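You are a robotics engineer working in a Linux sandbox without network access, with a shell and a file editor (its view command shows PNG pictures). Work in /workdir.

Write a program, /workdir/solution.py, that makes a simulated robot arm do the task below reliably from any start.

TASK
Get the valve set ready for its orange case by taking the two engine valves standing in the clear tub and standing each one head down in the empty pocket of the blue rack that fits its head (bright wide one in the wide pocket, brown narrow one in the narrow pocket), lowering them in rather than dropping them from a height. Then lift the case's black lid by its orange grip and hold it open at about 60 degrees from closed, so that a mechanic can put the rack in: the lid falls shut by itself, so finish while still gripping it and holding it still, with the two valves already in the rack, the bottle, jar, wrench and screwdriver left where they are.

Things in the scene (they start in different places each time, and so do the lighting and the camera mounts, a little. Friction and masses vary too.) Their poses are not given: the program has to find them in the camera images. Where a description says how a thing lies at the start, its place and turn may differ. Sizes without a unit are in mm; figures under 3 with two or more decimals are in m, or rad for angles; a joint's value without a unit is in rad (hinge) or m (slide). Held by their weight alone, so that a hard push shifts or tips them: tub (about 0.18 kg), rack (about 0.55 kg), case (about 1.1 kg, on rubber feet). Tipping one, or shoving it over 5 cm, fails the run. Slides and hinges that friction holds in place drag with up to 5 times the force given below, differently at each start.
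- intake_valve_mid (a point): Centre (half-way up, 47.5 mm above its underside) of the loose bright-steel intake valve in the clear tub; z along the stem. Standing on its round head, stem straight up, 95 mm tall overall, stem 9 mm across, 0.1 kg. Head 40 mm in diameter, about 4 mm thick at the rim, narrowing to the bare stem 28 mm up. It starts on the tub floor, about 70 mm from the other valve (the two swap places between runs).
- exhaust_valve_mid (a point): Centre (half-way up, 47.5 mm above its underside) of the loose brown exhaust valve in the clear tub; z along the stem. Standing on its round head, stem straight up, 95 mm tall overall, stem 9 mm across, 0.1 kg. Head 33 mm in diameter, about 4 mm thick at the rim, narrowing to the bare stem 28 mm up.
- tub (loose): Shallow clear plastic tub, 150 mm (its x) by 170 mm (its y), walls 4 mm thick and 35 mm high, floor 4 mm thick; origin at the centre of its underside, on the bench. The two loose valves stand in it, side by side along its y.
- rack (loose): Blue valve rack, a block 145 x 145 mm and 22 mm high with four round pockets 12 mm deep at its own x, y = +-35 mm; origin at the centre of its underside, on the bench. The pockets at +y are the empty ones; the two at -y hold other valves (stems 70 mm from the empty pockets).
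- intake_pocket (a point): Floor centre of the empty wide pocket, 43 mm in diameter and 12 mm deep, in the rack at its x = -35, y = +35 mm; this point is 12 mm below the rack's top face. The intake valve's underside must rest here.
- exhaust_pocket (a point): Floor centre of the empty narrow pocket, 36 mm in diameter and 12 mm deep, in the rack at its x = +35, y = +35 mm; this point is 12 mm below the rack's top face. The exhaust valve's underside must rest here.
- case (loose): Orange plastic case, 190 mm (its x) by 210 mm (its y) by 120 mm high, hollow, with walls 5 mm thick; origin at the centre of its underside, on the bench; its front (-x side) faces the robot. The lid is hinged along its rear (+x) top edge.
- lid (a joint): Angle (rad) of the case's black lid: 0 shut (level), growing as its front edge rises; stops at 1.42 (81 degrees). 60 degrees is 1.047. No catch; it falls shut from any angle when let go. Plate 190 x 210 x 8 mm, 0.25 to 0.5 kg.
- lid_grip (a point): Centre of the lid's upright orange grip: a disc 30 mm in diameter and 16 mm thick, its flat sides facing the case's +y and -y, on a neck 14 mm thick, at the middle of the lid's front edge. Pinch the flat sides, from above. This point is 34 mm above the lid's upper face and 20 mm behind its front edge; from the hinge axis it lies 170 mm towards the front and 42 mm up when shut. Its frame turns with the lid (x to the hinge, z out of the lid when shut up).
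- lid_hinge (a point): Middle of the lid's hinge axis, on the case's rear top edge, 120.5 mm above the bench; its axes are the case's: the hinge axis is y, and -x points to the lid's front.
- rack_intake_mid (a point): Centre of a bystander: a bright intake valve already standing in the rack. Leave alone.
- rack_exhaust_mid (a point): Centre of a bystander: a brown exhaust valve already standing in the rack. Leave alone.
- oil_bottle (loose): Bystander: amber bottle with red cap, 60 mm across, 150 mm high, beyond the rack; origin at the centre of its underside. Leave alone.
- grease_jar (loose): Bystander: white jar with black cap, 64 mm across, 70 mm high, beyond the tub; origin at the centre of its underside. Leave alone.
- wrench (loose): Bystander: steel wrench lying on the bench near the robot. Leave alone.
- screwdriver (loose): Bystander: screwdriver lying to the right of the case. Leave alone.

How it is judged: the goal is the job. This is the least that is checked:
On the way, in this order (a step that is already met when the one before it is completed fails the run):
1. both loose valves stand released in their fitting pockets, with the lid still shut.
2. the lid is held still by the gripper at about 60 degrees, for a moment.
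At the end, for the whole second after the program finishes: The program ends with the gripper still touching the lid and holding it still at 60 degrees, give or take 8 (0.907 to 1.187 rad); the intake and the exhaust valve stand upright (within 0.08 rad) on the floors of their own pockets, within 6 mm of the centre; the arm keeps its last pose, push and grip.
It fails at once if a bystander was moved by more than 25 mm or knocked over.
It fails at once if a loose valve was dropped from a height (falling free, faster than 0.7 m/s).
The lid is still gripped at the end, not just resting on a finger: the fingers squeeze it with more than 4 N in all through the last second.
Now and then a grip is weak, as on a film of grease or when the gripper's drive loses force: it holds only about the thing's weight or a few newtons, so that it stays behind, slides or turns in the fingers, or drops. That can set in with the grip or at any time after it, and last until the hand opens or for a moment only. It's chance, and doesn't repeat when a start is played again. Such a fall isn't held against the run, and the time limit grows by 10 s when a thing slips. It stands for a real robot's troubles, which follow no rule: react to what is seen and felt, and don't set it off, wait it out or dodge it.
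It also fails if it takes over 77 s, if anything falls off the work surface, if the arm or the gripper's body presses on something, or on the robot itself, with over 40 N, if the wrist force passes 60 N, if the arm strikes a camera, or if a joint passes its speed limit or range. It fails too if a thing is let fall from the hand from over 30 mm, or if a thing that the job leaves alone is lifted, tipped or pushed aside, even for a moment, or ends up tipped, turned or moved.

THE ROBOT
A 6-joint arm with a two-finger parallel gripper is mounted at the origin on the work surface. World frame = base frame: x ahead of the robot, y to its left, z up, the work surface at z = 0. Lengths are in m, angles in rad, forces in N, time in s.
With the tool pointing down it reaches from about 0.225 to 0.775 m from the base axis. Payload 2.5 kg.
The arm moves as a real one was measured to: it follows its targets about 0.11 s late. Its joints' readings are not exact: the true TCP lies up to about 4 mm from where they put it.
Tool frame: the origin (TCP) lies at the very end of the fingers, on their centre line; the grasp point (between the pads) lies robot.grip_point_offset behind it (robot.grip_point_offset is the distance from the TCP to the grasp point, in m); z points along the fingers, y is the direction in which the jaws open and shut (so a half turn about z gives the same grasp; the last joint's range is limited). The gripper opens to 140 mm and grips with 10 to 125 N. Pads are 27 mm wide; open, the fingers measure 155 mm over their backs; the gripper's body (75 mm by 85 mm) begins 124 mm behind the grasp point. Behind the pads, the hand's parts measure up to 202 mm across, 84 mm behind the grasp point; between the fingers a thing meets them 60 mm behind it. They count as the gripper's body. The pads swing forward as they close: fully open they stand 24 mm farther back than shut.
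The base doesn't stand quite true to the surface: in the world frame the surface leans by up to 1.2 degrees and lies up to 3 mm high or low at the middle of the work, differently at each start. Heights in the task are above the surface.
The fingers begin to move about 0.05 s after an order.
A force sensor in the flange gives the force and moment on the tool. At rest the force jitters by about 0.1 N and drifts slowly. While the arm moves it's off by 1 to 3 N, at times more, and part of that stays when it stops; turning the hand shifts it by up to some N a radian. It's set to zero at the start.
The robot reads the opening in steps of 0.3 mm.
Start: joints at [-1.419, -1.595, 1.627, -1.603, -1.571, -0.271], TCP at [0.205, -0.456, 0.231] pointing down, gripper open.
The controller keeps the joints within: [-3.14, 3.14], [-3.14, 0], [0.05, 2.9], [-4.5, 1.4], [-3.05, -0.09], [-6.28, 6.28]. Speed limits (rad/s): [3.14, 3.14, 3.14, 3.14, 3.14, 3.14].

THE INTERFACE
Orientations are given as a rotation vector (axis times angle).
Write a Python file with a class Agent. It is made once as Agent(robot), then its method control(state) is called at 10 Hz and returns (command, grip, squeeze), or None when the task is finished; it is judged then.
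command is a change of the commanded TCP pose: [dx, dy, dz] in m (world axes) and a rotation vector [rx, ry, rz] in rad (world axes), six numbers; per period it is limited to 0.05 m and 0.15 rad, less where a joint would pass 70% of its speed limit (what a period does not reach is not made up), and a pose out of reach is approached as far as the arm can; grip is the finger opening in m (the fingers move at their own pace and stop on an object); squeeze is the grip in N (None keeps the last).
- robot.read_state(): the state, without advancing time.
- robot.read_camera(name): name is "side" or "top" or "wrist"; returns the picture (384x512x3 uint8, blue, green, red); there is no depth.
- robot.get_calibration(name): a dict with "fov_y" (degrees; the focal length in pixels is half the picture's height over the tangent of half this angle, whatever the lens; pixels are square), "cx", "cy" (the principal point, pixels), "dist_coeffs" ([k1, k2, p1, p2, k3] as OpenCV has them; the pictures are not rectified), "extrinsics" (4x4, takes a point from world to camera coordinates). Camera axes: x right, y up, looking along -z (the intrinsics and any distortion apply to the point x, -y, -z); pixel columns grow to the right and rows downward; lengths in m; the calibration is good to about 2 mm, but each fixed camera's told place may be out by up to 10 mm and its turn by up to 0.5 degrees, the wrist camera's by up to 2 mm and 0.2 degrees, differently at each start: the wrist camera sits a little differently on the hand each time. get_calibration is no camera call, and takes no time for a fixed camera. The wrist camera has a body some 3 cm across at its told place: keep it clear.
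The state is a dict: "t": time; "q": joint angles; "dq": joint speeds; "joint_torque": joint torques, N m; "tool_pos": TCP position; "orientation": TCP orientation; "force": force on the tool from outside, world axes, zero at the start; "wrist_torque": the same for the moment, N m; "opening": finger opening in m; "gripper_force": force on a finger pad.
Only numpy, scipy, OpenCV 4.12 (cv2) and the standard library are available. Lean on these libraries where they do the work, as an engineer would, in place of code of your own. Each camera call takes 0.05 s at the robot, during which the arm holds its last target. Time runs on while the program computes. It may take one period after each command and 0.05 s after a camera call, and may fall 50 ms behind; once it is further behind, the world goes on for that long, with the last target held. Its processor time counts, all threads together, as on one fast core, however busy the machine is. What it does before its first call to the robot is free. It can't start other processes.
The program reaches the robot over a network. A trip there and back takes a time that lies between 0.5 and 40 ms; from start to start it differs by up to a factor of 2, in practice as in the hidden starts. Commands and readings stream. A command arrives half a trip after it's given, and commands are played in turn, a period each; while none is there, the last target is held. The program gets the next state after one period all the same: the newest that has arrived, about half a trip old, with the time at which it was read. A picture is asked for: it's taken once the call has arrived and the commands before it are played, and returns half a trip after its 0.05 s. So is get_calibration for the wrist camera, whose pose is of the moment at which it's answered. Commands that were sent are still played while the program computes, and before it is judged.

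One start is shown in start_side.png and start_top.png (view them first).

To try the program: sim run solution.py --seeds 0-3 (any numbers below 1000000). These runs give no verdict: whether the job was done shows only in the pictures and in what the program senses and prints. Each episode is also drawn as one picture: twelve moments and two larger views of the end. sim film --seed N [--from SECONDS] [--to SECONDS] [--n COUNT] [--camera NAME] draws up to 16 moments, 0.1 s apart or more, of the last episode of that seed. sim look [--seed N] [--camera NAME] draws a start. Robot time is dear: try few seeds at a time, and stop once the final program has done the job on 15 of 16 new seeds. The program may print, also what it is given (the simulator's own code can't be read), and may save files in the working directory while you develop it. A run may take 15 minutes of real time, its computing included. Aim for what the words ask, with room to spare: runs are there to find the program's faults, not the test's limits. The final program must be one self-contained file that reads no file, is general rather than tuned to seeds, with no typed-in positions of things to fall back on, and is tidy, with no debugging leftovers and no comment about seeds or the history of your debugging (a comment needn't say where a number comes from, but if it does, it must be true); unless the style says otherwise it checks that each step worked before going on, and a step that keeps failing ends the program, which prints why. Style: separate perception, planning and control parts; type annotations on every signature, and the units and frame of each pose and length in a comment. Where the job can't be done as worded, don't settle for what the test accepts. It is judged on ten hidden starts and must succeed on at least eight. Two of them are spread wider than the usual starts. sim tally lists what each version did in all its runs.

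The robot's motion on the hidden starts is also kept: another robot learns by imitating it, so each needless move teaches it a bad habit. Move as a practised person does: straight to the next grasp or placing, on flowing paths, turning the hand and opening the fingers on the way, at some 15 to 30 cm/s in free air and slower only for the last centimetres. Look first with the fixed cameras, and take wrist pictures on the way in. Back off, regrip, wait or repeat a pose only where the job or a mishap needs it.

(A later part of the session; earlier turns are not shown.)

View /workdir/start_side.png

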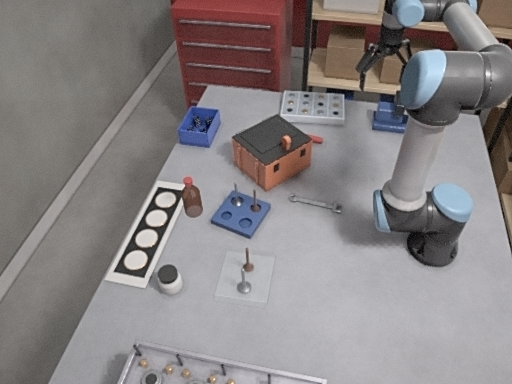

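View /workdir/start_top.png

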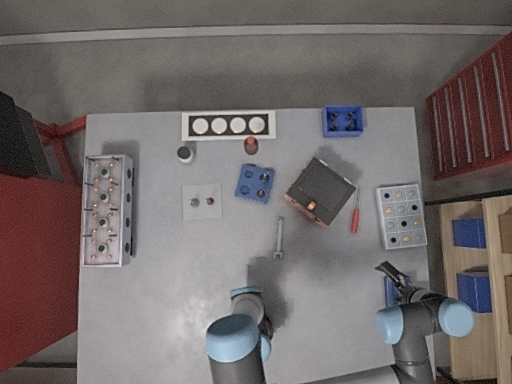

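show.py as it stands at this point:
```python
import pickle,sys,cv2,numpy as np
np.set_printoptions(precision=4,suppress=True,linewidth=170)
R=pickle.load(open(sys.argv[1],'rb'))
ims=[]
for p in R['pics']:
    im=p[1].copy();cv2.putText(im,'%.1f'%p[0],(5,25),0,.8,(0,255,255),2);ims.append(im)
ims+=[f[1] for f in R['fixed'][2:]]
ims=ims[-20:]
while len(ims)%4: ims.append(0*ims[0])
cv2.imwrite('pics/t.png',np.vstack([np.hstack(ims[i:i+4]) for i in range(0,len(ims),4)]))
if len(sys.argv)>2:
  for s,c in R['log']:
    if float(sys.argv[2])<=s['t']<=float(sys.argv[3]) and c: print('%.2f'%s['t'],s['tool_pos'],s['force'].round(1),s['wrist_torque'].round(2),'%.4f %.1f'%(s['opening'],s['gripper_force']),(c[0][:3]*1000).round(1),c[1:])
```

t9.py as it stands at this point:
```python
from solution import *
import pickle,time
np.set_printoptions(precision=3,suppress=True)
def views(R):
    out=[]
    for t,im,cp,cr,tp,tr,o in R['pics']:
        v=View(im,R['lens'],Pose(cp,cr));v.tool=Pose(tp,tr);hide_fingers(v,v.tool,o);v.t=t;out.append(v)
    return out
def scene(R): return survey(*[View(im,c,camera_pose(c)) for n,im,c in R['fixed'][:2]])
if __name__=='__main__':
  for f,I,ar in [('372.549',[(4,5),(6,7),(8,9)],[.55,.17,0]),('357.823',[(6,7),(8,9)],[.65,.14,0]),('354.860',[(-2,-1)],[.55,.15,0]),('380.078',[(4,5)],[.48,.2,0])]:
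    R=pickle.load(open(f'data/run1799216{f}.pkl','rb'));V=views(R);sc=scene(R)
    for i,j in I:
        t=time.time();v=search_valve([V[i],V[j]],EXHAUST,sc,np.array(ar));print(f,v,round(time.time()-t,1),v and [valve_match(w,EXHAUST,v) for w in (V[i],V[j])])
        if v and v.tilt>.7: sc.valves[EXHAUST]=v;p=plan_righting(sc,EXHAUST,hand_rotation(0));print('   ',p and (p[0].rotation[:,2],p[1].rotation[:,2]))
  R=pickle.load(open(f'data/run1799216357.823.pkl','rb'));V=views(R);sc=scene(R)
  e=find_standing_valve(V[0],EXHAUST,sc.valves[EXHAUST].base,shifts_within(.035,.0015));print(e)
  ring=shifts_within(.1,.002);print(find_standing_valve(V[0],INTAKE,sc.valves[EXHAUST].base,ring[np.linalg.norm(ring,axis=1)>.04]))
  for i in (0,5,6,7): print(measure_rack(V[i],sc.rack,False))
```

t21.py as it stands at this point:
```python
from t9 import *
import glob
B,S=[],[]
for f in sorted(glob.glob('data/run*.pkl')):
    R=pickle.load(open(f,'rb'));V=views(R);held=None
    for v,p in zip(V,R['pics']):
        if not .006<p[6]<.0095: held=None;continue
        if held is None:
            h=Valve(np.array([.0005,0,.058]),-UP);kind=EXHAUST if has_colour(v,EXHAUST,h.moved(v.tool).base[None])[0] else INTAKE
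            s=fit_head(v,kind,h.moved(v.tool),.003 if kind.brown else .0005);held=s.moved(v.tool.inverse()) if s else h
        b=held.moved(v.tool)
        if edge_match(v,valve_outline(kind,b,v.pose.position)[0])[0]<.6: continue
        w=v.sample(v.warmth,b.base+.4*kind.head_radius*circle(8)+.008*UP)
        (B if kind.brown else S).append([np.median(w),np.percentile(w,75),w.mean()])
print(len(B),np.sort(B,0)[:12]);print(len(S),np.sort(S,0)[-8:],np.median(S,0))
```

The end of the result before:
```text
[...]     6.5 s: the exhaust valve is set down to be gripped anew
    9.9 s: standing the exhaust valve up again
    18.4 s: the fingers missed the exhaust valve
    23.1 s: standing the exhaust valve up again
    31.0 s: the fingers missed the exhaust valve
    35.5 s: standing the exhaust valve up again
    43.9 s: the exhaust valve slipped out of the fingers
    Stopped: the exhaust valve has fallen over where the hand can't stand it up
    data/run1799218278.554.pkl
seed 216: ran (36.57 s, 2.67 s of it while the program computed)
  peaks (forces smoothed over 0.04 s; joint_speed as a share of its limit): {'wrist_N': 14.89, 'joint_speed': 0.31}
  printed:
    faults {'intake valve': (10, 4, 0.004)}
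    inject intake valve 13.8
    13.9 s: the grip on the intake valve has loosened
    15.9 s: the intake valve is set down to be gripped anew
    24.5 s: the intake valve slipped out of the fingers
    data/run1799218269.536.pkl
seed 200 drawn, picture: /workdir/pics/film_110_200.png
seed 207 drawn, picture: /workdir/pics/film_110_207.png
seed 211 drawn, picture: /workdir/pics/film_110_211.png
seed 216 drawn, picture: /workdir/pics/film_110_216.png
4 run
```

```bash
cd /workdir && python3 show.py data/run1799218226.784.pkl 5.5 7.2; cp pics/t.png pics/a.png; python3 show.py data/run1799218278.554.pkl 13 19;  cp pics/t.png pics/b.png
```

View /workdir/pics/a.png

View /workdir/pics/b.png

```text
5.56 [0.5378 0.3605 0.0791] [-0.8 -1.3 -1. ] [-0.02 -0.    0.01] 0.0081 14.2 [ 0.6 -0.8  8.4] (0.0, 13.0)
5.72 [0.5381 0.3605 0.0955] [-1.1  0.1 -1.7] [ 0.02  0.03 -0.03] 0.0081 14.2 [ 4.6 -5.9  1.2] (0.0, 13.0)
5.83 [0.5389 0.3594 0.1018] [-0.   0.2 -0.5] [ 0.12  0.08 -0.01] 0.0081 14.2 [  9.5 -12.3   0. ] (0.0, 13.0)
5.92 [0.543  0.3542 0.1046] [-1.3  1.4  1.7] [ 0.12  0.12 -0.02] 0.0122 0.0 [ 4.7 -6.1  3. ] (0.0, 13.0)
6.03 [0.5505 0.3443 0.1054] [-0.1 -0.7  0.3] [-0.11 -0.06  0.01] 0.0129 0.0 [ 1.2 -1.5  3. ] (0.0, 13.0)
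6.12 [0.5558 0.3373 0.1076] [ 0.5 -0.6 -1.1] [-0.09 -0.07  0.01] 0.0129 0.0 [0. 0. 0.] (0.0, 13.0)
6.22 [0.558  0.3346 0.1103] [ 0.1 -0.2 -0.2] [-0.05 -0.02 -0.  ] 0.0129 0.0 [0. 0. 0.] (0.0, 13.0)
6.33 [0.5584 0.3341 0.111 ] [-0.6 -0.4 -0.7] [-0. -0.  0.] 0.0071 0.0 [ 0.   0.  -0.7] (0.036, 13.0)
6.49 [0.5584 0.334  0.1111] [-0.3 -0.6 -1.2] [ 0.02 -0.   -0.01] 0.0058 0.0 [ 0.   0.  -0.2] (0.036, 13.0)
6.59 [0.5584 0.334  0.1106] [-0.2 -0.2 -0.9] [ 0.02 -0.   -0.01] 0.0305 0.0 [0. 0. 0.] (0.036, 13.0)
6.69 [0.5584 0.334  0.1103] [ 0.  -0.4 -1.2] [ 0.02 -0.   -0.  ] 0.0359 0.0 [0. 0. 0.] (0.036, 13.0)
6.79 [0.5584 0.334  0.1103] [-0.3 -0.4 -1.2] [ 0.02  0.   -0.  ] 0.0359 0.0 [0. 0. 0.] (0.036, 13.0)
6.89 [0.5584 0.334  0.1103] [-0.3 -0.6 -1.4] [ 0.02 -0.   -0.01] 0.0359 0.0 [0.  0.  0.7] (0.036, 13.0)
7.06 [0.5584 0.334  0.1103] [-0.2 -0.8 -1.2] [ 0.03  0.   -0.02] 0.0359 0.0 [0.  0.  5.5] (0.036, 13.0)
7.16 [0.5583 0.334  0.1113] [-0.8 -1.  -1.9] [ 0.02  0.   -0.01] 0.0359 0.0 [ 0.  0. 13.] (0.036, 13.0)
13.05 [0.4331 0.2332 0.2101] [-2.9  1.4 -0.4] [ 0.07  0.15 -0.  ] 0.0241 0.0 [14.7 -9.7  0. ] (0.024, 13.0)
13.15 [0.4415 0.2278 0.2102] [-2.4  1.9 -0. ] [0.07 0.12 0.01] 0.0241 0.0 [ 18.  -11.8   0. ] (0.024, 13.0)
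13.25 [0.4551 0.219  0.2103] [-1.7  2.2  0.9] [0.02 0.   0.01] 0.0241 0.0 [ 18.4 -12.1   0. ] (0.024, 13.0)
13.35 [0.4722 0.2079 0.2103] [ 0.4  1.5 -0.5] [-0.05 -0.16  0.01] 0.0241 0.0 [ 18.4 -12.1   0. ] (0.024, 13.0)
13.45 [0.4905 0.1959 0.2103] [-0.7  1.4 -0.3] [-0.09 -0.26  0.  ] 0.0241 0.0 [ 18.4 -12.1   0. ] (0.024, 13.0)
13.55 [0.5089 0.1838 0.2103] [-0.4  0.2  1.6] [-0.14 -0.35  0.01] 0.0241 0.0 [ 18.4 -12.1   0. ] (0.024, 13.0)
13.65 [0.5274 0.1717 0.2103] [-0.8  0.4  1.9] [-0.19 -0.41 -0.  ] 0.0241 0.0 [ 18.  -11.8   0. ] (0.024, 13.0)
13.75 [0.5458 0.1596 0.2103] [ 0.7 -0.1 -0.1] [-0.24 -0.49 -0.  ] 0.0241 0.0 [14.7 -9.7  0. ] (0.024, 13.0)
13.85 [0.5637 0.1479 0.2102] [0.6 0.9 0.2] [-0.32 -0.62 -0.01] 0.0241 0.0 [ 9.3 -6.1 -1. ] (0.024, 13.0)
13.95 [0.5787 0.1378 0.2099] [ 0.8 -1.3  0.8] [-0.45 -0.71  0.01] 0.0241 0.0 [ 3.8 -2.5 -8.1] (0.024, 13.0)
14.05 [0.5889 0.131  0.2081] [ 1.7 -0.6 -0.1] [-0.45 -0.72  0.01] 0.0241 0.0 [  0.5  -0.3 -16.6] (0.024, 13.0)
14.15 [0.594  0.1276 0.2009] [0.7 0.  1. ] [-0.44 -0.65  0.01] 0.0241 0.0 [  0.    0.  -19.7] (0.024, 13.0)
14.25 [0.5955 0.1267 0.1864] [0.5 1.1 0.4] [-0.39 -0.64  0.01] 0.0241 0.0 [  0.    0.  -19.7] (0.024, 13.0)
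14.35 [0.5956 0.1267 0.1679] [-0.6  1.4  0.5] [-0.39 -0.64 -0.01] 0.0241 0.0 [  0.    0.  -19.7] (0.024, 13.0)
14.45 [0.5956 0.1267 0.1484] [0.9 0.8 1.2] [-0.38 -0.63 -0.  ] 0.0241 0.0 [  0.    0.  -19.7] (0.024, 13.0)
14.55 [0.5956 0.1267 0.1287] [0.5 0.1 0.7] [-0.4  -0.65  0.  ] 0.0241 0.0 [  0.    0.  -19.7] (0.024, 13.0)
14.65 [0.5956 0.1267 0.109 ] [0.1 0.7 0.2] [-0.4  -0.65  0.02] 0.0241 0.0 [  0.    0.  -16.6] (0.024, 13.0)
14.75 [0.5955 0.1267 0.0896] [0.7 2.2 0.7] [-0.4  -0.65  0.01] 0.0241 0.0 [ 0.   0.  -8.1] (0.024, 13.0)
14.85 [0.5952 0.1267 0.0732] [ 0.5  1.  -0.5] [-0.43 -0.7   0.  ] 0.0241 0.0 [ 0.  0. -1.] (0.024, 13.0)
14.95 [0.5951 0.1267 0.0636] [ 0.9  0.1 -0.1] [-0.43 -0.69  0.02] 0.0241 0.0 [0. 0. 0.] (0.024, 13.0)
15.05 [0.5952 0.1267 0.0606] [ 0.1  0.4 -0.3] [-0.4  -0.66  0.  ] 0.0241 0.0 [0. 0. 0.] (0.024, 13.0)
15.15 [0.5953 0.1267 0.0601] [0.2 0.1 0.3] [-0.4  -0.64 -0.  ] 0.0241 0.0 [0. 0. 0.] (0.024, 13.0)
15.25 [0.5953 0.1267 0.0601] [ 0.4 -0.2  0.5] [-0.4  -0.64  0.01] 0.0241 0.0 [ 0.   0.  -1.7] (0.024, 13.0)
15.35 [0.5954 0.1267 0.0599] [0.2 0.2 0.8] [-0.38 -0.63 -0.  ] 0.0241 0.0 [ 0.   0.  -1.7] (0.024, 13.0)
15.45 [0.5954 0.1267 0.0587] [-0.3 -0.9  0.9] [-0.39 -0.64 -0.01] 0.0241 0.0 [ 0.   0.  -1.7] (0.024, 13.0)
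15.55 [0.5954 0.1267 0.057 ] [ 0.2 -0.3  0.8] [-0.4  -0.64 -0.  ] 0.0241 0.0 [ 0.   0.  -1.7] (0.024, 13.0)
15.65 [0.5954 0.1267 0.0553] [-0.   0.5  0.8] [-0.4  -0.64  0.  ] 0.0241 0.0 [ 0.   0.  -1.7] (0.024, 13.0)
15.75 [0.5954 0.1267 0.0536] [0.2 0.4 0.8] [-0.4  -0.64  0.01] 0.0241 0.0 [ 0.   0.  -1.7] (0.024, 13.0)
15.85 [0.5954 0.1267 0.0519] [0.6 0.4 0.5] [-0.4  -0.64 -0.  ] 0.0241 0.0 [ 0.   0.  -1.7] (0.024, 13.0)
15.95 [0.5954 0.1267 0.0502] [-0.1 -0.6  0.3] [-0.4  -0.64 -0.  ] 0.0241 0.0 [ 0.   0.  -1.7] (0.024, 13.0)
16.05 [0.5954 0.1267 0.0485] [ 0.4 -0.2 -0.5] [-0.37 -0.65 -0.  ] 0.0241 0.0 [ 0.   0.  -1.7] (0.024, 13.0)
16.15 [0.5954 0.1267 0.0468] [0.6 0.2 1.1] [-0.39 -0.65  0.01] 0.0241 0.0 [ 0.   0.  -1.7] (0.024, 13.0)
16.25 [0.5954 0.1267 0.0451] [0.6 0.4 0.2] [-0.37 -0.65  0.02] 0.0241 0.0 [ 0.   0.  -1.7] (0.024, 13.0)
16.35 [0.5954 0.1267 0.0434] [ 0.4 -0.5  0.2] [-0.38 -0.63  0.01] 0.0241 0.0 [ 0.   0.  -1.7] (0.024, 13.0)
16.45 [0.5954 0.1267 0.0417] [0.4 0.2 0.7] [-0.39 -0.64  0.  ] 0.0241 0.0 [ 0.   0.  -1.7] (0.024, 13.0)
16.55 [0.5954 0.1267 0.04  ] [0.1 0.2 0.2] [-0.38 -0.64  0.01] 0.0241 0.0 [ 0.   0.  -1.7] (0.024, 13.0)
16.65 [0.5954 0.1267 0.0383] [0.  0.3 0.6] [-0.39 -0.64  0.  ] 0.0241 0.0 [ 0.   0.  -1.7] (0.024, 13.0)
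16.75 [0.5954 0.1267 0.0366] [0.5 0.9 0.8] [-0.39 -0.63  0.  ] 0.0241 0.0 [ 0.   0.  -1.7] (0.024, 13.0)
16.85 [0.5954 0.1267 0.0349] [-0.   1.3  1.2] [-0.39 -0.64  0.01] 0.0241 0.0 [ 0.   0.  -1.7] (0.024, 13.0)
16.95 [0.5954 0.1267 0.0332] [0.7 0.6 0.6] [-0.39 -0.64  0.02] 0.0241 0.0 [ 0.   0.  -1.7] (0.024, 13.0)
17.05 [0.5954 0.1267 0.0315] [1.1 0.4 0.3] [-0.39 -0.64  0.01] 0.0241 0.0 [ 0.   0.  -0.9] (0.024, 13.0)
17.15 [0.5953 0.1267 0.0299] [ 1.1 -0.2  0.5] [-0.4  -0.64  0.02] 0.0241 0.0 [ 0.   0.  -0.9] (0.024, 13.0)
17.25 [0.5953 0.1267 0.0288] [ 0.2 -0.6  0.2] [-0.39 -0.64  0.01] 0.0241 0.0 [ 0.   0.  -0.9] (0.024, 13.0)
17.35 [0.5954 0.1267 0.0279] [ 0.2 -0.   0.9] [-0.4  -0.64  0.01] 0.0241 0.0 [ 0.   0.  -0.9] (0.024, 13.0)
17.45 [0.5954 0.1267 0.027 ] [ 0.5 -0.4  0.8] [-0.4  -0.65 -0.  ] 0.0241 0.0 [ 0.   0.  -0.9] (0.024, 13.0)
17.55 [0.5954 0.1267 0.0261] [ 0.7 -0.7  0.2] [-0.4  -0.64 -0.01] 0.0241 0.0 [ 0.   0.  -0.9] (0.024, 13.0)
17.65 [0.5954 0.1267 0.0252] [ 0.5 -0.2  0.2] [-0.39 -0.64  0.01] 0.0241 0.0 [ 0.   0.  -0.9] (0.024, 13.0)
17.75 [0.5954 0.1267 0.0243] [0.  0.2 0.9] [-0.4  -0.64 -0.  ] 0.0241 0.0 [ 0.   0.  -0.9] (0.024, 13.0)
17.85 [0.5954 0.1267 0.0234] [-0.3  0.5  0.5] [-0.39 -0.65  0.  ] 0.0241 0.0 [ 0.   0.  -0.9] (0.024, 13.0)
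17.95 [0.5954 0.1267 0.0225] [0.3 0.5 0.7] [-0.39 -0.64  0.01] 0.0241 0.0 [ 0.   0.  -0.9] (0.024, 13.0)
18.05 [0.5954 0.1267 0.0216] [0.2 0.1 0.4] [-0.39 -0.65  0.  ] 0.0241 0.0 [ 0.   0.  -0.9] (0.024, 13.0)
18.15 [0.5954 0.1267 0.0207] [1.4 0.3 0.3] [-0.39 -0.63  0.01] 0.0241 0.0 [0. 0. 1.] (0.0, 50.0)
18.25 [0.5953 0.1267 0.02  ] [ 1.1 -0.   0.5] [-0.4  -0.65  0.  ] 0.0180 0.0 [0. 0. 0.] (0.0, 50.0)
18.35 [0.5953 0.1267 0.0204] [ 0.4 -0.2  0.4] [-0.39 -0.64  0.  ] 0.0003 0.0 [0. 0. 0.] (0.0, 50.0)
18.45 [0.5954 0.1267 0.0206] [0.2 0.3 0.1] [-0.38 -0.65  0.01] 0.0000 0.0 [0. 0. 0.] (0.036, 50.0)
18.55 [0.5954 0.1267 0.0206] [ 0.7 -0.1  0.3] [-0.4  -0.64  0.01] 0.0061 0.0 [0. 0. 0.] (0.036, 50.0)
18.65 [0.5954 0.1267 0.0206] [0.5 0.1 0.5] [-0.39 -0.64  0.  ] 0.0308 0.0 [0. 0. 0.] (0.036, 50.0)
18.75 [0.5954 0.1267 0.0206] [0.6 0.  0.2] [-0.38 -0.64 -0.  ] 0.0359 0.0 [0. 0. 0.] (0.036, 50.0)
18.85 [0.5954 0.1267 0.0206] [0.3 0.3 0.6] [-0.38 -0.64  0.  ] 0.0359 0.0 [0. 0. 0.] (0.036, 50.0)
18.95 [0.5954 0.1267 0.0206] [0.5 0.  0.1] [-0.39 -0.64  0.  ] 0.0359 0.0 [0.  0.  0.7] (0.036, 50.0)
```

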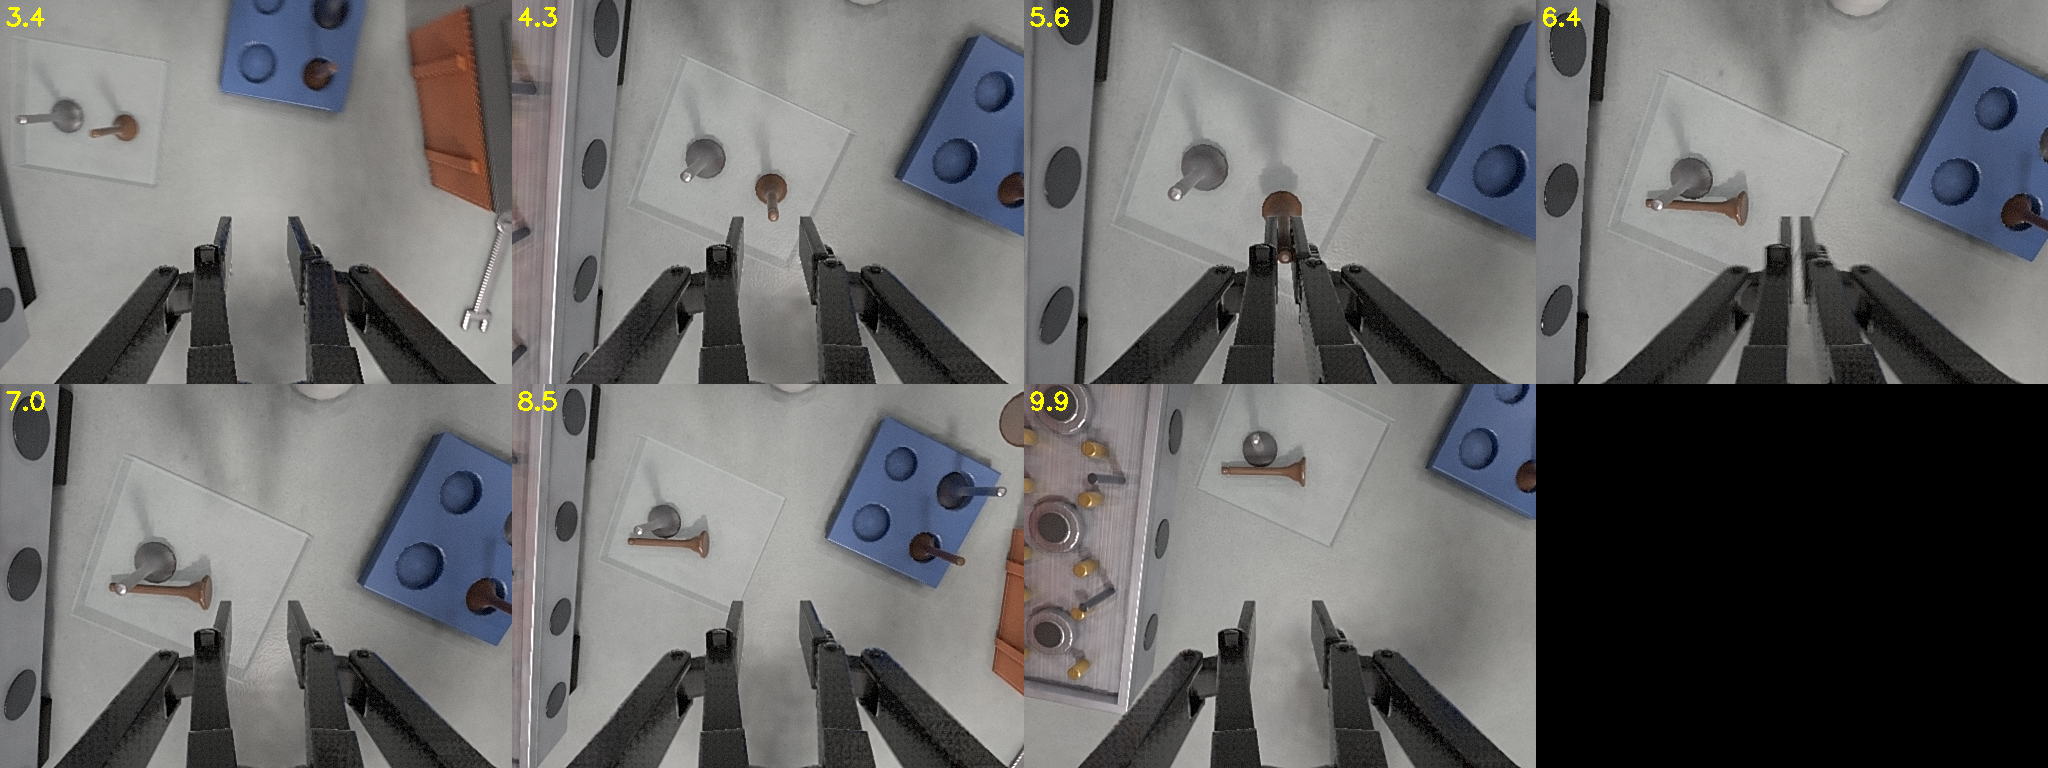

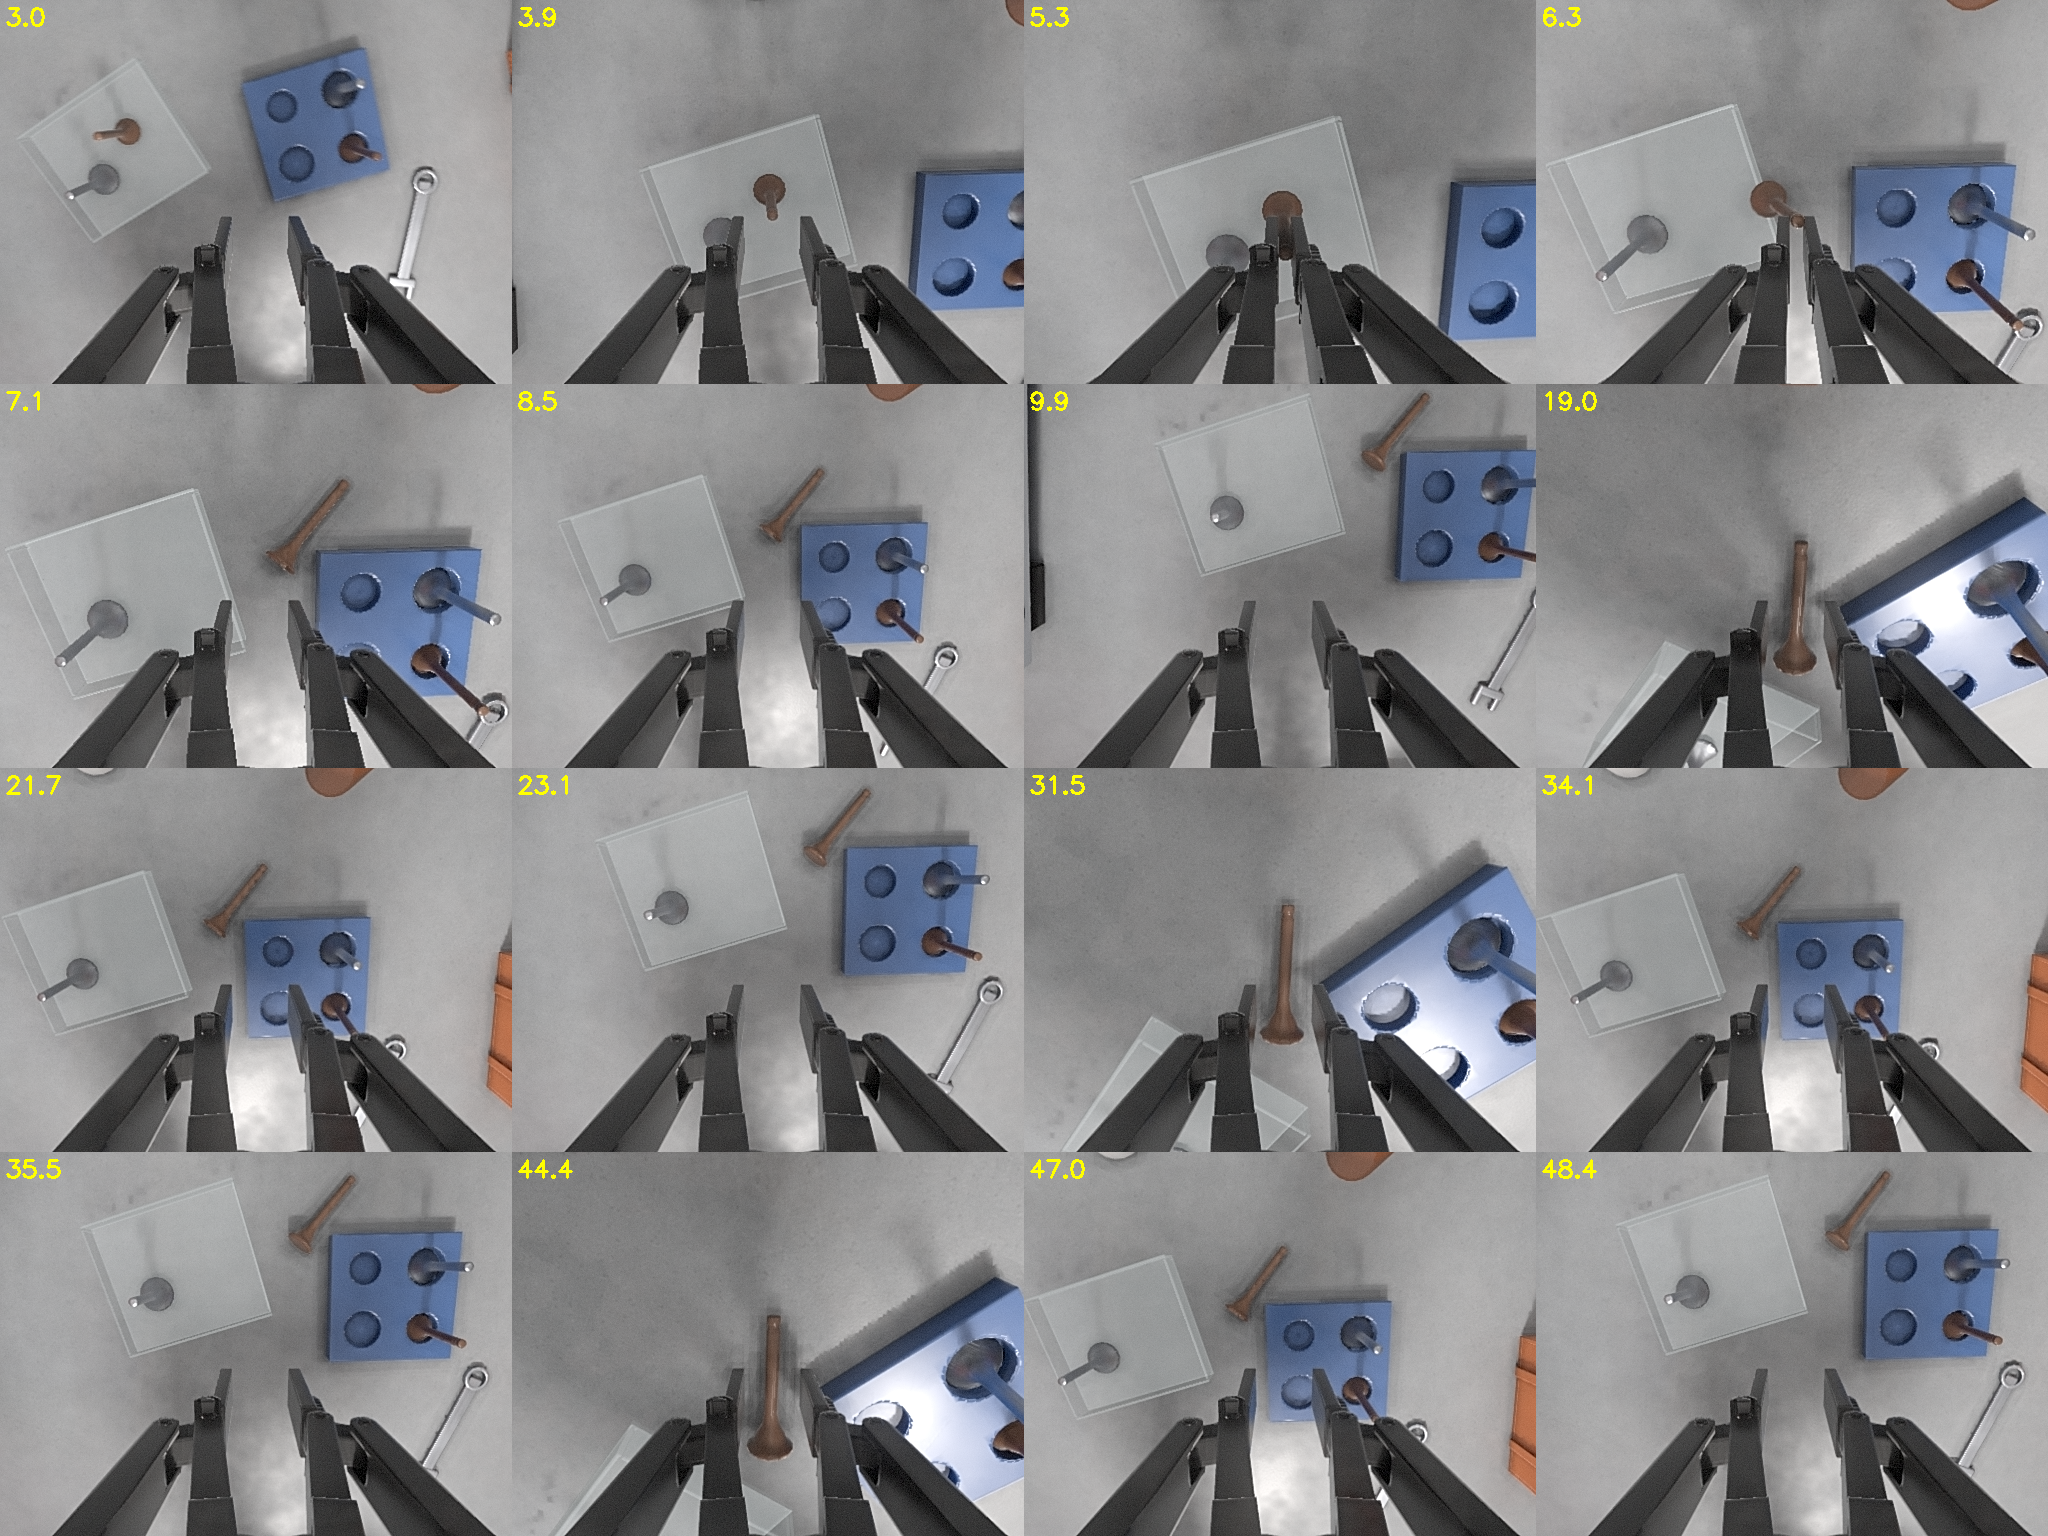

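```bash
cd /workdir && cat > t21.py <<'E'
from t9 import *
R=pickle.load(open('data/run1799218278.554.pkl','rb'));V=views(R);sc=scene(R);sc.rack=measure_rack(V[5],sc.rack,False);print(sc.rack)
a=np.array([.56,.14,0])
for i in (5,8,11,14):
    print(search_valve(V[i:i+2],EXHAUST,sc,a))
    for v in V[i:i+2]: 
        G=valve_guesses(v,EXHAUST,sc,a);g=max(G,key=lambda g:whole_valve_match(v,EXHAUST,g)[0]);print('   ',g,whole_valve_match(v,EXHAUST,g))
E
python3 t21.py; python3 show.py data/run1799218268.088.pkl 9 30 | awk 'NR%4==0'
```

```text
[0.509 0.032 0.018 0.163]
Valve(base=array([ 0.556,  0.146, -0.006]), axis=array([ 0.623, -0.293,  0.725]))
    Valve(base=array([0.554, 0.15 , 0.019]), axis=array([ 0.808, -0.411,  0.423])) [0.685]
    Valve(base=array([0.556, 0.148, 0.008]), axis=array([-0.137,  0.22 ,  0.966])) [0.692]
Valve(base=array([0.554, 0.15 , 0.02 ]), axis=array([ 0.845, -0.519, -0.129]))
    Valve(base=array([0.558, 0.148, 0.019]), axis=array([ 0.76 , -0.494,  0.423])) [0.621]
    Valve(base=array([0.556, 0.152, 0.02 ]), axis=array([ 0.832, -0.54 , -0.126])) [0.64]
Valve(base=array([0.554, 0.148, 0.   ]), axis=array([ 0.772, -0.461,  0.437]))
    Valve(base=array([0.558, 0.148, 0.012]), axis=array([ 0.422, -0.268,  0.866])) [0.537]
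    Valve(base=array([0.57 , 0.134, 0.011]), axis=array([ 0.436, -0.128,  0.891])) [0.693]
Valve(base=array([0.553, 0.144, 0.018]), axis=array([ 0.888, -0.436, -0.148]))
    Valve(base=array([0.558, 0.146, 0.011]), axis=array([ 0.366, -0.176,  0.914])) [0.592]
    Valve(base=array([0.57 , 0.134, 0.01 ]), axis=array([ 0.35 , -0.078,  0.934])) [0.677]
9.36 [0.2999 0.3195 0.21  ] [-0.9  1.5 -0.3] [ 0.03  0.04 -0.02] 0.0359 0.0 [0. 0. 0.] (0.036, 13.0)
12.82 [0.2999 0.3195 0.21  ] [-0.9  2.2 -0.9] [ 0.04  0.06 -0.02] 0.0241 0.0 [ 4.1 -3.   0. ] (0.024, 13.0)
13.22 [0.318  0.3061 0.21  ] [ 0.   0.8 -1. ] [-0.08 -0.09 -0.  ] 0.0241 0.0 [ 7.5 -5.5  0. ] (0.024, 13.0)
13.62 [0.3479 0.2839 0.2099] [ 0.4  0.6 -0.6] [-0.27 -0.24  0.  ] 0.0241 0.0 [ 7.5 -5.5  0. ] (0.024, 13.0)
14.03 [0.3778 0.2617 0.21  ] [ 0.9 -0.3 -0.1] [-0.46 -0.3   0.  ] 0.0241 0.0 [ 7.5 -5.5  0. ] (0.024, 13.0)
14.43 [0.4078 0.2395 0.21  ] [ 0.2 -1.2 -1.4] [-0.69 -0.28  0.01] 0.0241 0.0 [ 6.3 -4.7  0. ] (0.024, 13.0)
14.82 [0.4284 0.2243 0.2014] [-0.8 -1.4  0.5] [-0.8  -0.22  0.01] 0.0241 0.0 [  0.    0.  -19.4] (0.024, 13.0)
15.22 [0.4291 0.2238 0.1303] [ 0.3 -1.7 -0.8] [-0.84 -0.21 -0.  ] 0.0241 0.0 [  0.    0.  -19.4] (0.024, 13.0)
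15.62 [0.4286 0.2238 0.0665] [ 0.  -2.4 -2.6] [-0.9  -0.23  0.01] 0.0241 0.0 [0. 0. 0.] (0.024, 13.0)
16.02 [0.4289 0.2238 0.0629] [ 0.1 -2.  -0.4] [-0.83 -0.2   0.  ] 0.0241 0.0 [ 0.   0.  -1.7] (0.024, 13.0)
16.43 [0.4289 0.2238 0.0566] [-0.1 -2.  -1.5] [-0.84 -0.2  -0.  ] 0.0241 0.0 [ 0.   0.  -1.7] (0.024, 13.0)
16.82 [0.4289 0.2238 0.0498] [ 0.4 -1.5 -1.2] [-0.84 -0.22 -0.01] 0.0241 0.0 [ 0.   0.  -1.7] (0.024, 13.0)
17.23 [0.4289 0.2238 0.043 ] [ 0.2 -1.9 -1.1] [-0.84 -0.21 -0.01] 0.0241 0.0 [ 0.   0.  -1.7] (0.024, 13.0)
17.62 [0.4289 0.2238 0.0362] [-0.5 -1.5 -1.2] [-0.82 -0.2   0.  ] 0.0241 0.0 [ 0.   0.  -1.7] (0.024, 13.0)
18.02 [0.4289 0.2238 0.0309] [-0.4 -1.7 -0.3] [-0.82 -0.21  0.01] 0.0241 0.0 [ 0.   0.  -0.9] (0.024, 13.0)
18.43 [0.4289 0.2238 0.0273] [ 0.3 -1.6 -1.6] [-0.86 -0.21  0.01] 0.0241 0.0 [ 0.   0.  -0.9] (0.024, 13.0)
18.82 [0.4289 0.2238 0.0237] [-0.1 -1.5 -1.3] [-0.83 -0.21  0.  ] 0.0241 0.0 [0. 0. 1.] (0.0, 50.0)
19.23 [0.4288 0.2238 0.0237] [-0.1 -1.7 -2.4] [-1.   -0.24  0.01] 0.0058 49.9 [0. 0. 8.] (0.0, 50.0)
19.62 [0.429  0.2238 0.0653] [-0.2 -2.6 -2.5] [-1.01 -0.24  0.01] 0.0058 49.9 [ 0.   0.  19.7] (0.0, 50.0)
20.02 [0.4291 0.2238 0.1438] [ 0.3 -0.9 -3.3] [-1.   -0.24  0.01] 0.0058 49.9 [-0.   0.2 16.5] (0.0, 50.0)
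20.43 [0.428  0.2288 0.1918] [ 0.6 -3.  -2.8] [-0.94 -0.21  0.  ] 0.0058 49.9 [-0.9  4.6  0. ] (0.0, 50.0)
20.82 [0.4241 0.247  0.1923] [-0.4 -0.9 -1.8] [-0.45  0.03 -0.01] 0.0058 49.8 [-0.9  4.6  0. ] (0.0, 50.0)
21.23 [0.4205 0.2653 0.1923] [ 0.9 -0.4 -0.7] [-0.1  0.4 -0. ] 0.0058 49.8 [-0.9  4.6  0. ] (0.0, 50.0)
21.62 [0.417  0.2837 0.1923] [-1.7  0.8 -2.2] [0.17 0.85 0.02] 0.0058 49.9 [-0.9  4.6  0. ] (0.0, 50.0)
22.02 [0.4139 0.2988 0.1908] [-2.5  1.3 -1.4] [0.32 1.21 0.04] 0.0058 49.9 [  0.    0.  -16.2] (0.0, 50.0)
22.43 [0.414  0.2997 0.132 ] [-1.7  1.7 -1. ] [0.31 1.24 0.04] 0.0058 49.9 [  0.    0.  -19.5] (0.0, 50.0)
22.82 [0.4136 0.2993 0.0678] [-1.8  0.8 -1.7] [0.31 1.34 0.02] 0.0058 49.9 [0. 0. 0.] (0.0, 50.0)
23.23 [0.4138 0.2995 0.0644] [-2.5  1.2 -0. ] [0.3  1.23 0.02] 0.0058 49.9 [ 0.   0.  -1.7] (0.0, 50.0)
23.62 [0.4138 0.2995 0.0581] [-1.9  0.8 -1.4] [0.3  1.23 0.03] 0.0058 49.9 [ 0.   0.  -1.7] (0.0, 50.0)
24.02 [0.414  0.2995 0.0516] [-3.6  0.7  6.4] [-0.18  0.55 -0.13] 0.0058 50.5 [0.  0.  2.3] (0.036, 50.0)
24.43 [0.4137 0.2994 0.0533] [-1.9  1.4 -1.5] [0.27 1.15 0.02] 0.0359 0.0 [ 0.   0.  16.3] (0.036, 50.0)
24.82 [0.4141 0.2997 0.1125] [-2.3  0.7 -1.5] [0.25 1.08 0.02] 0.0359 0.0 [ 0.   0.  16.3] (0.036, 50.0)
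25.23 [0.4131 0.2998 0.1602] [-1.9  1.6 -1.1] [0.25 1.09 0.02] 0.0359 0.0 [-2.4  0.6  0. ] (0.036, 50.0)
25.62 [0.404  0.302  0.1605] [-1.1  1.  -0.4] [0.07 0.67 0.  ] 0.0359 0.0 [-2.9  0.7 -1.3] (0.036, 50.0)
26.02 [0.393  0.3047 0.1409] [-0.3  2.2 -0.7] [ 0.02  0.11 -0.01] 0.0359 0.0 [-0.7  0.2 -2.6] (0.036, 50.0)
26.49 [0.3899 0.3059 0.1095] [-0.1  1.1 -1.1] [-0.02  0.01 -0.01] 0.0359 0.0 [ -0.1   0.3 -11.3] (0.036, 50.0)
26.89 [0.3892 0.3073 0.0688] [-1.4  1.4 -1.4] [ 0.01  0.04 -0.01] 0.0359 0.0 [0. 0. 0.] (0.0, 13.0)
27.29 [0.3893 0.3073 0.0653] [-1.1  0.5 -1.2] [0.   0.07 0.01] 0.0081 15.2 [0.  0.  8.4] (0.0, 13.0)
27.76 [0.3896 0.3073 0.1025] [-1.5  1.9 -2.1] [ 0.02  0.06 -0.02] 0.0081 15.2 [ 5.9 -5.3  1.2] (0.0, 13.0)
28.16 [0.4204 0.2799 0.1122] [-1.   1.7 -1.8] [ 0.    0.04 -0.  ] 0.0081 15.2 [ 14.6 -13.    0. ] (0.0, 13.0)
28.56 [0.4787 0.228  0.1122] [ 0.1  1.4 -1.4] [ 0.01  0.05 -0.  ] 0.0081 15.2 [ 14.6 -13.    0. ] (0.0, 13.0)
29.02 [0.5401 0.173  0.112 ] [-2.9  2.  -1.7] [ 0.19  0.23 -0.  ] 0.0081 15.2 [ 14.4 -13.    0. ] (0.0, 13.0)
29.43 [0.5916 0.1265 0.1098] [-0.4  0.5 -0.3] [-0.11 -0.08 -0.  ] 0.0081 15.2 [ 0.8 -0.7 -4.4] (0.0, 13.0)
29.89 [0.6013 0.1177 0.0925] [-0.6  0.7 -1.2] [0.   0.03 0.  ] 0.0081 15.2 [ 0.   0.  -2.5] (0.0, 13.0)
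```

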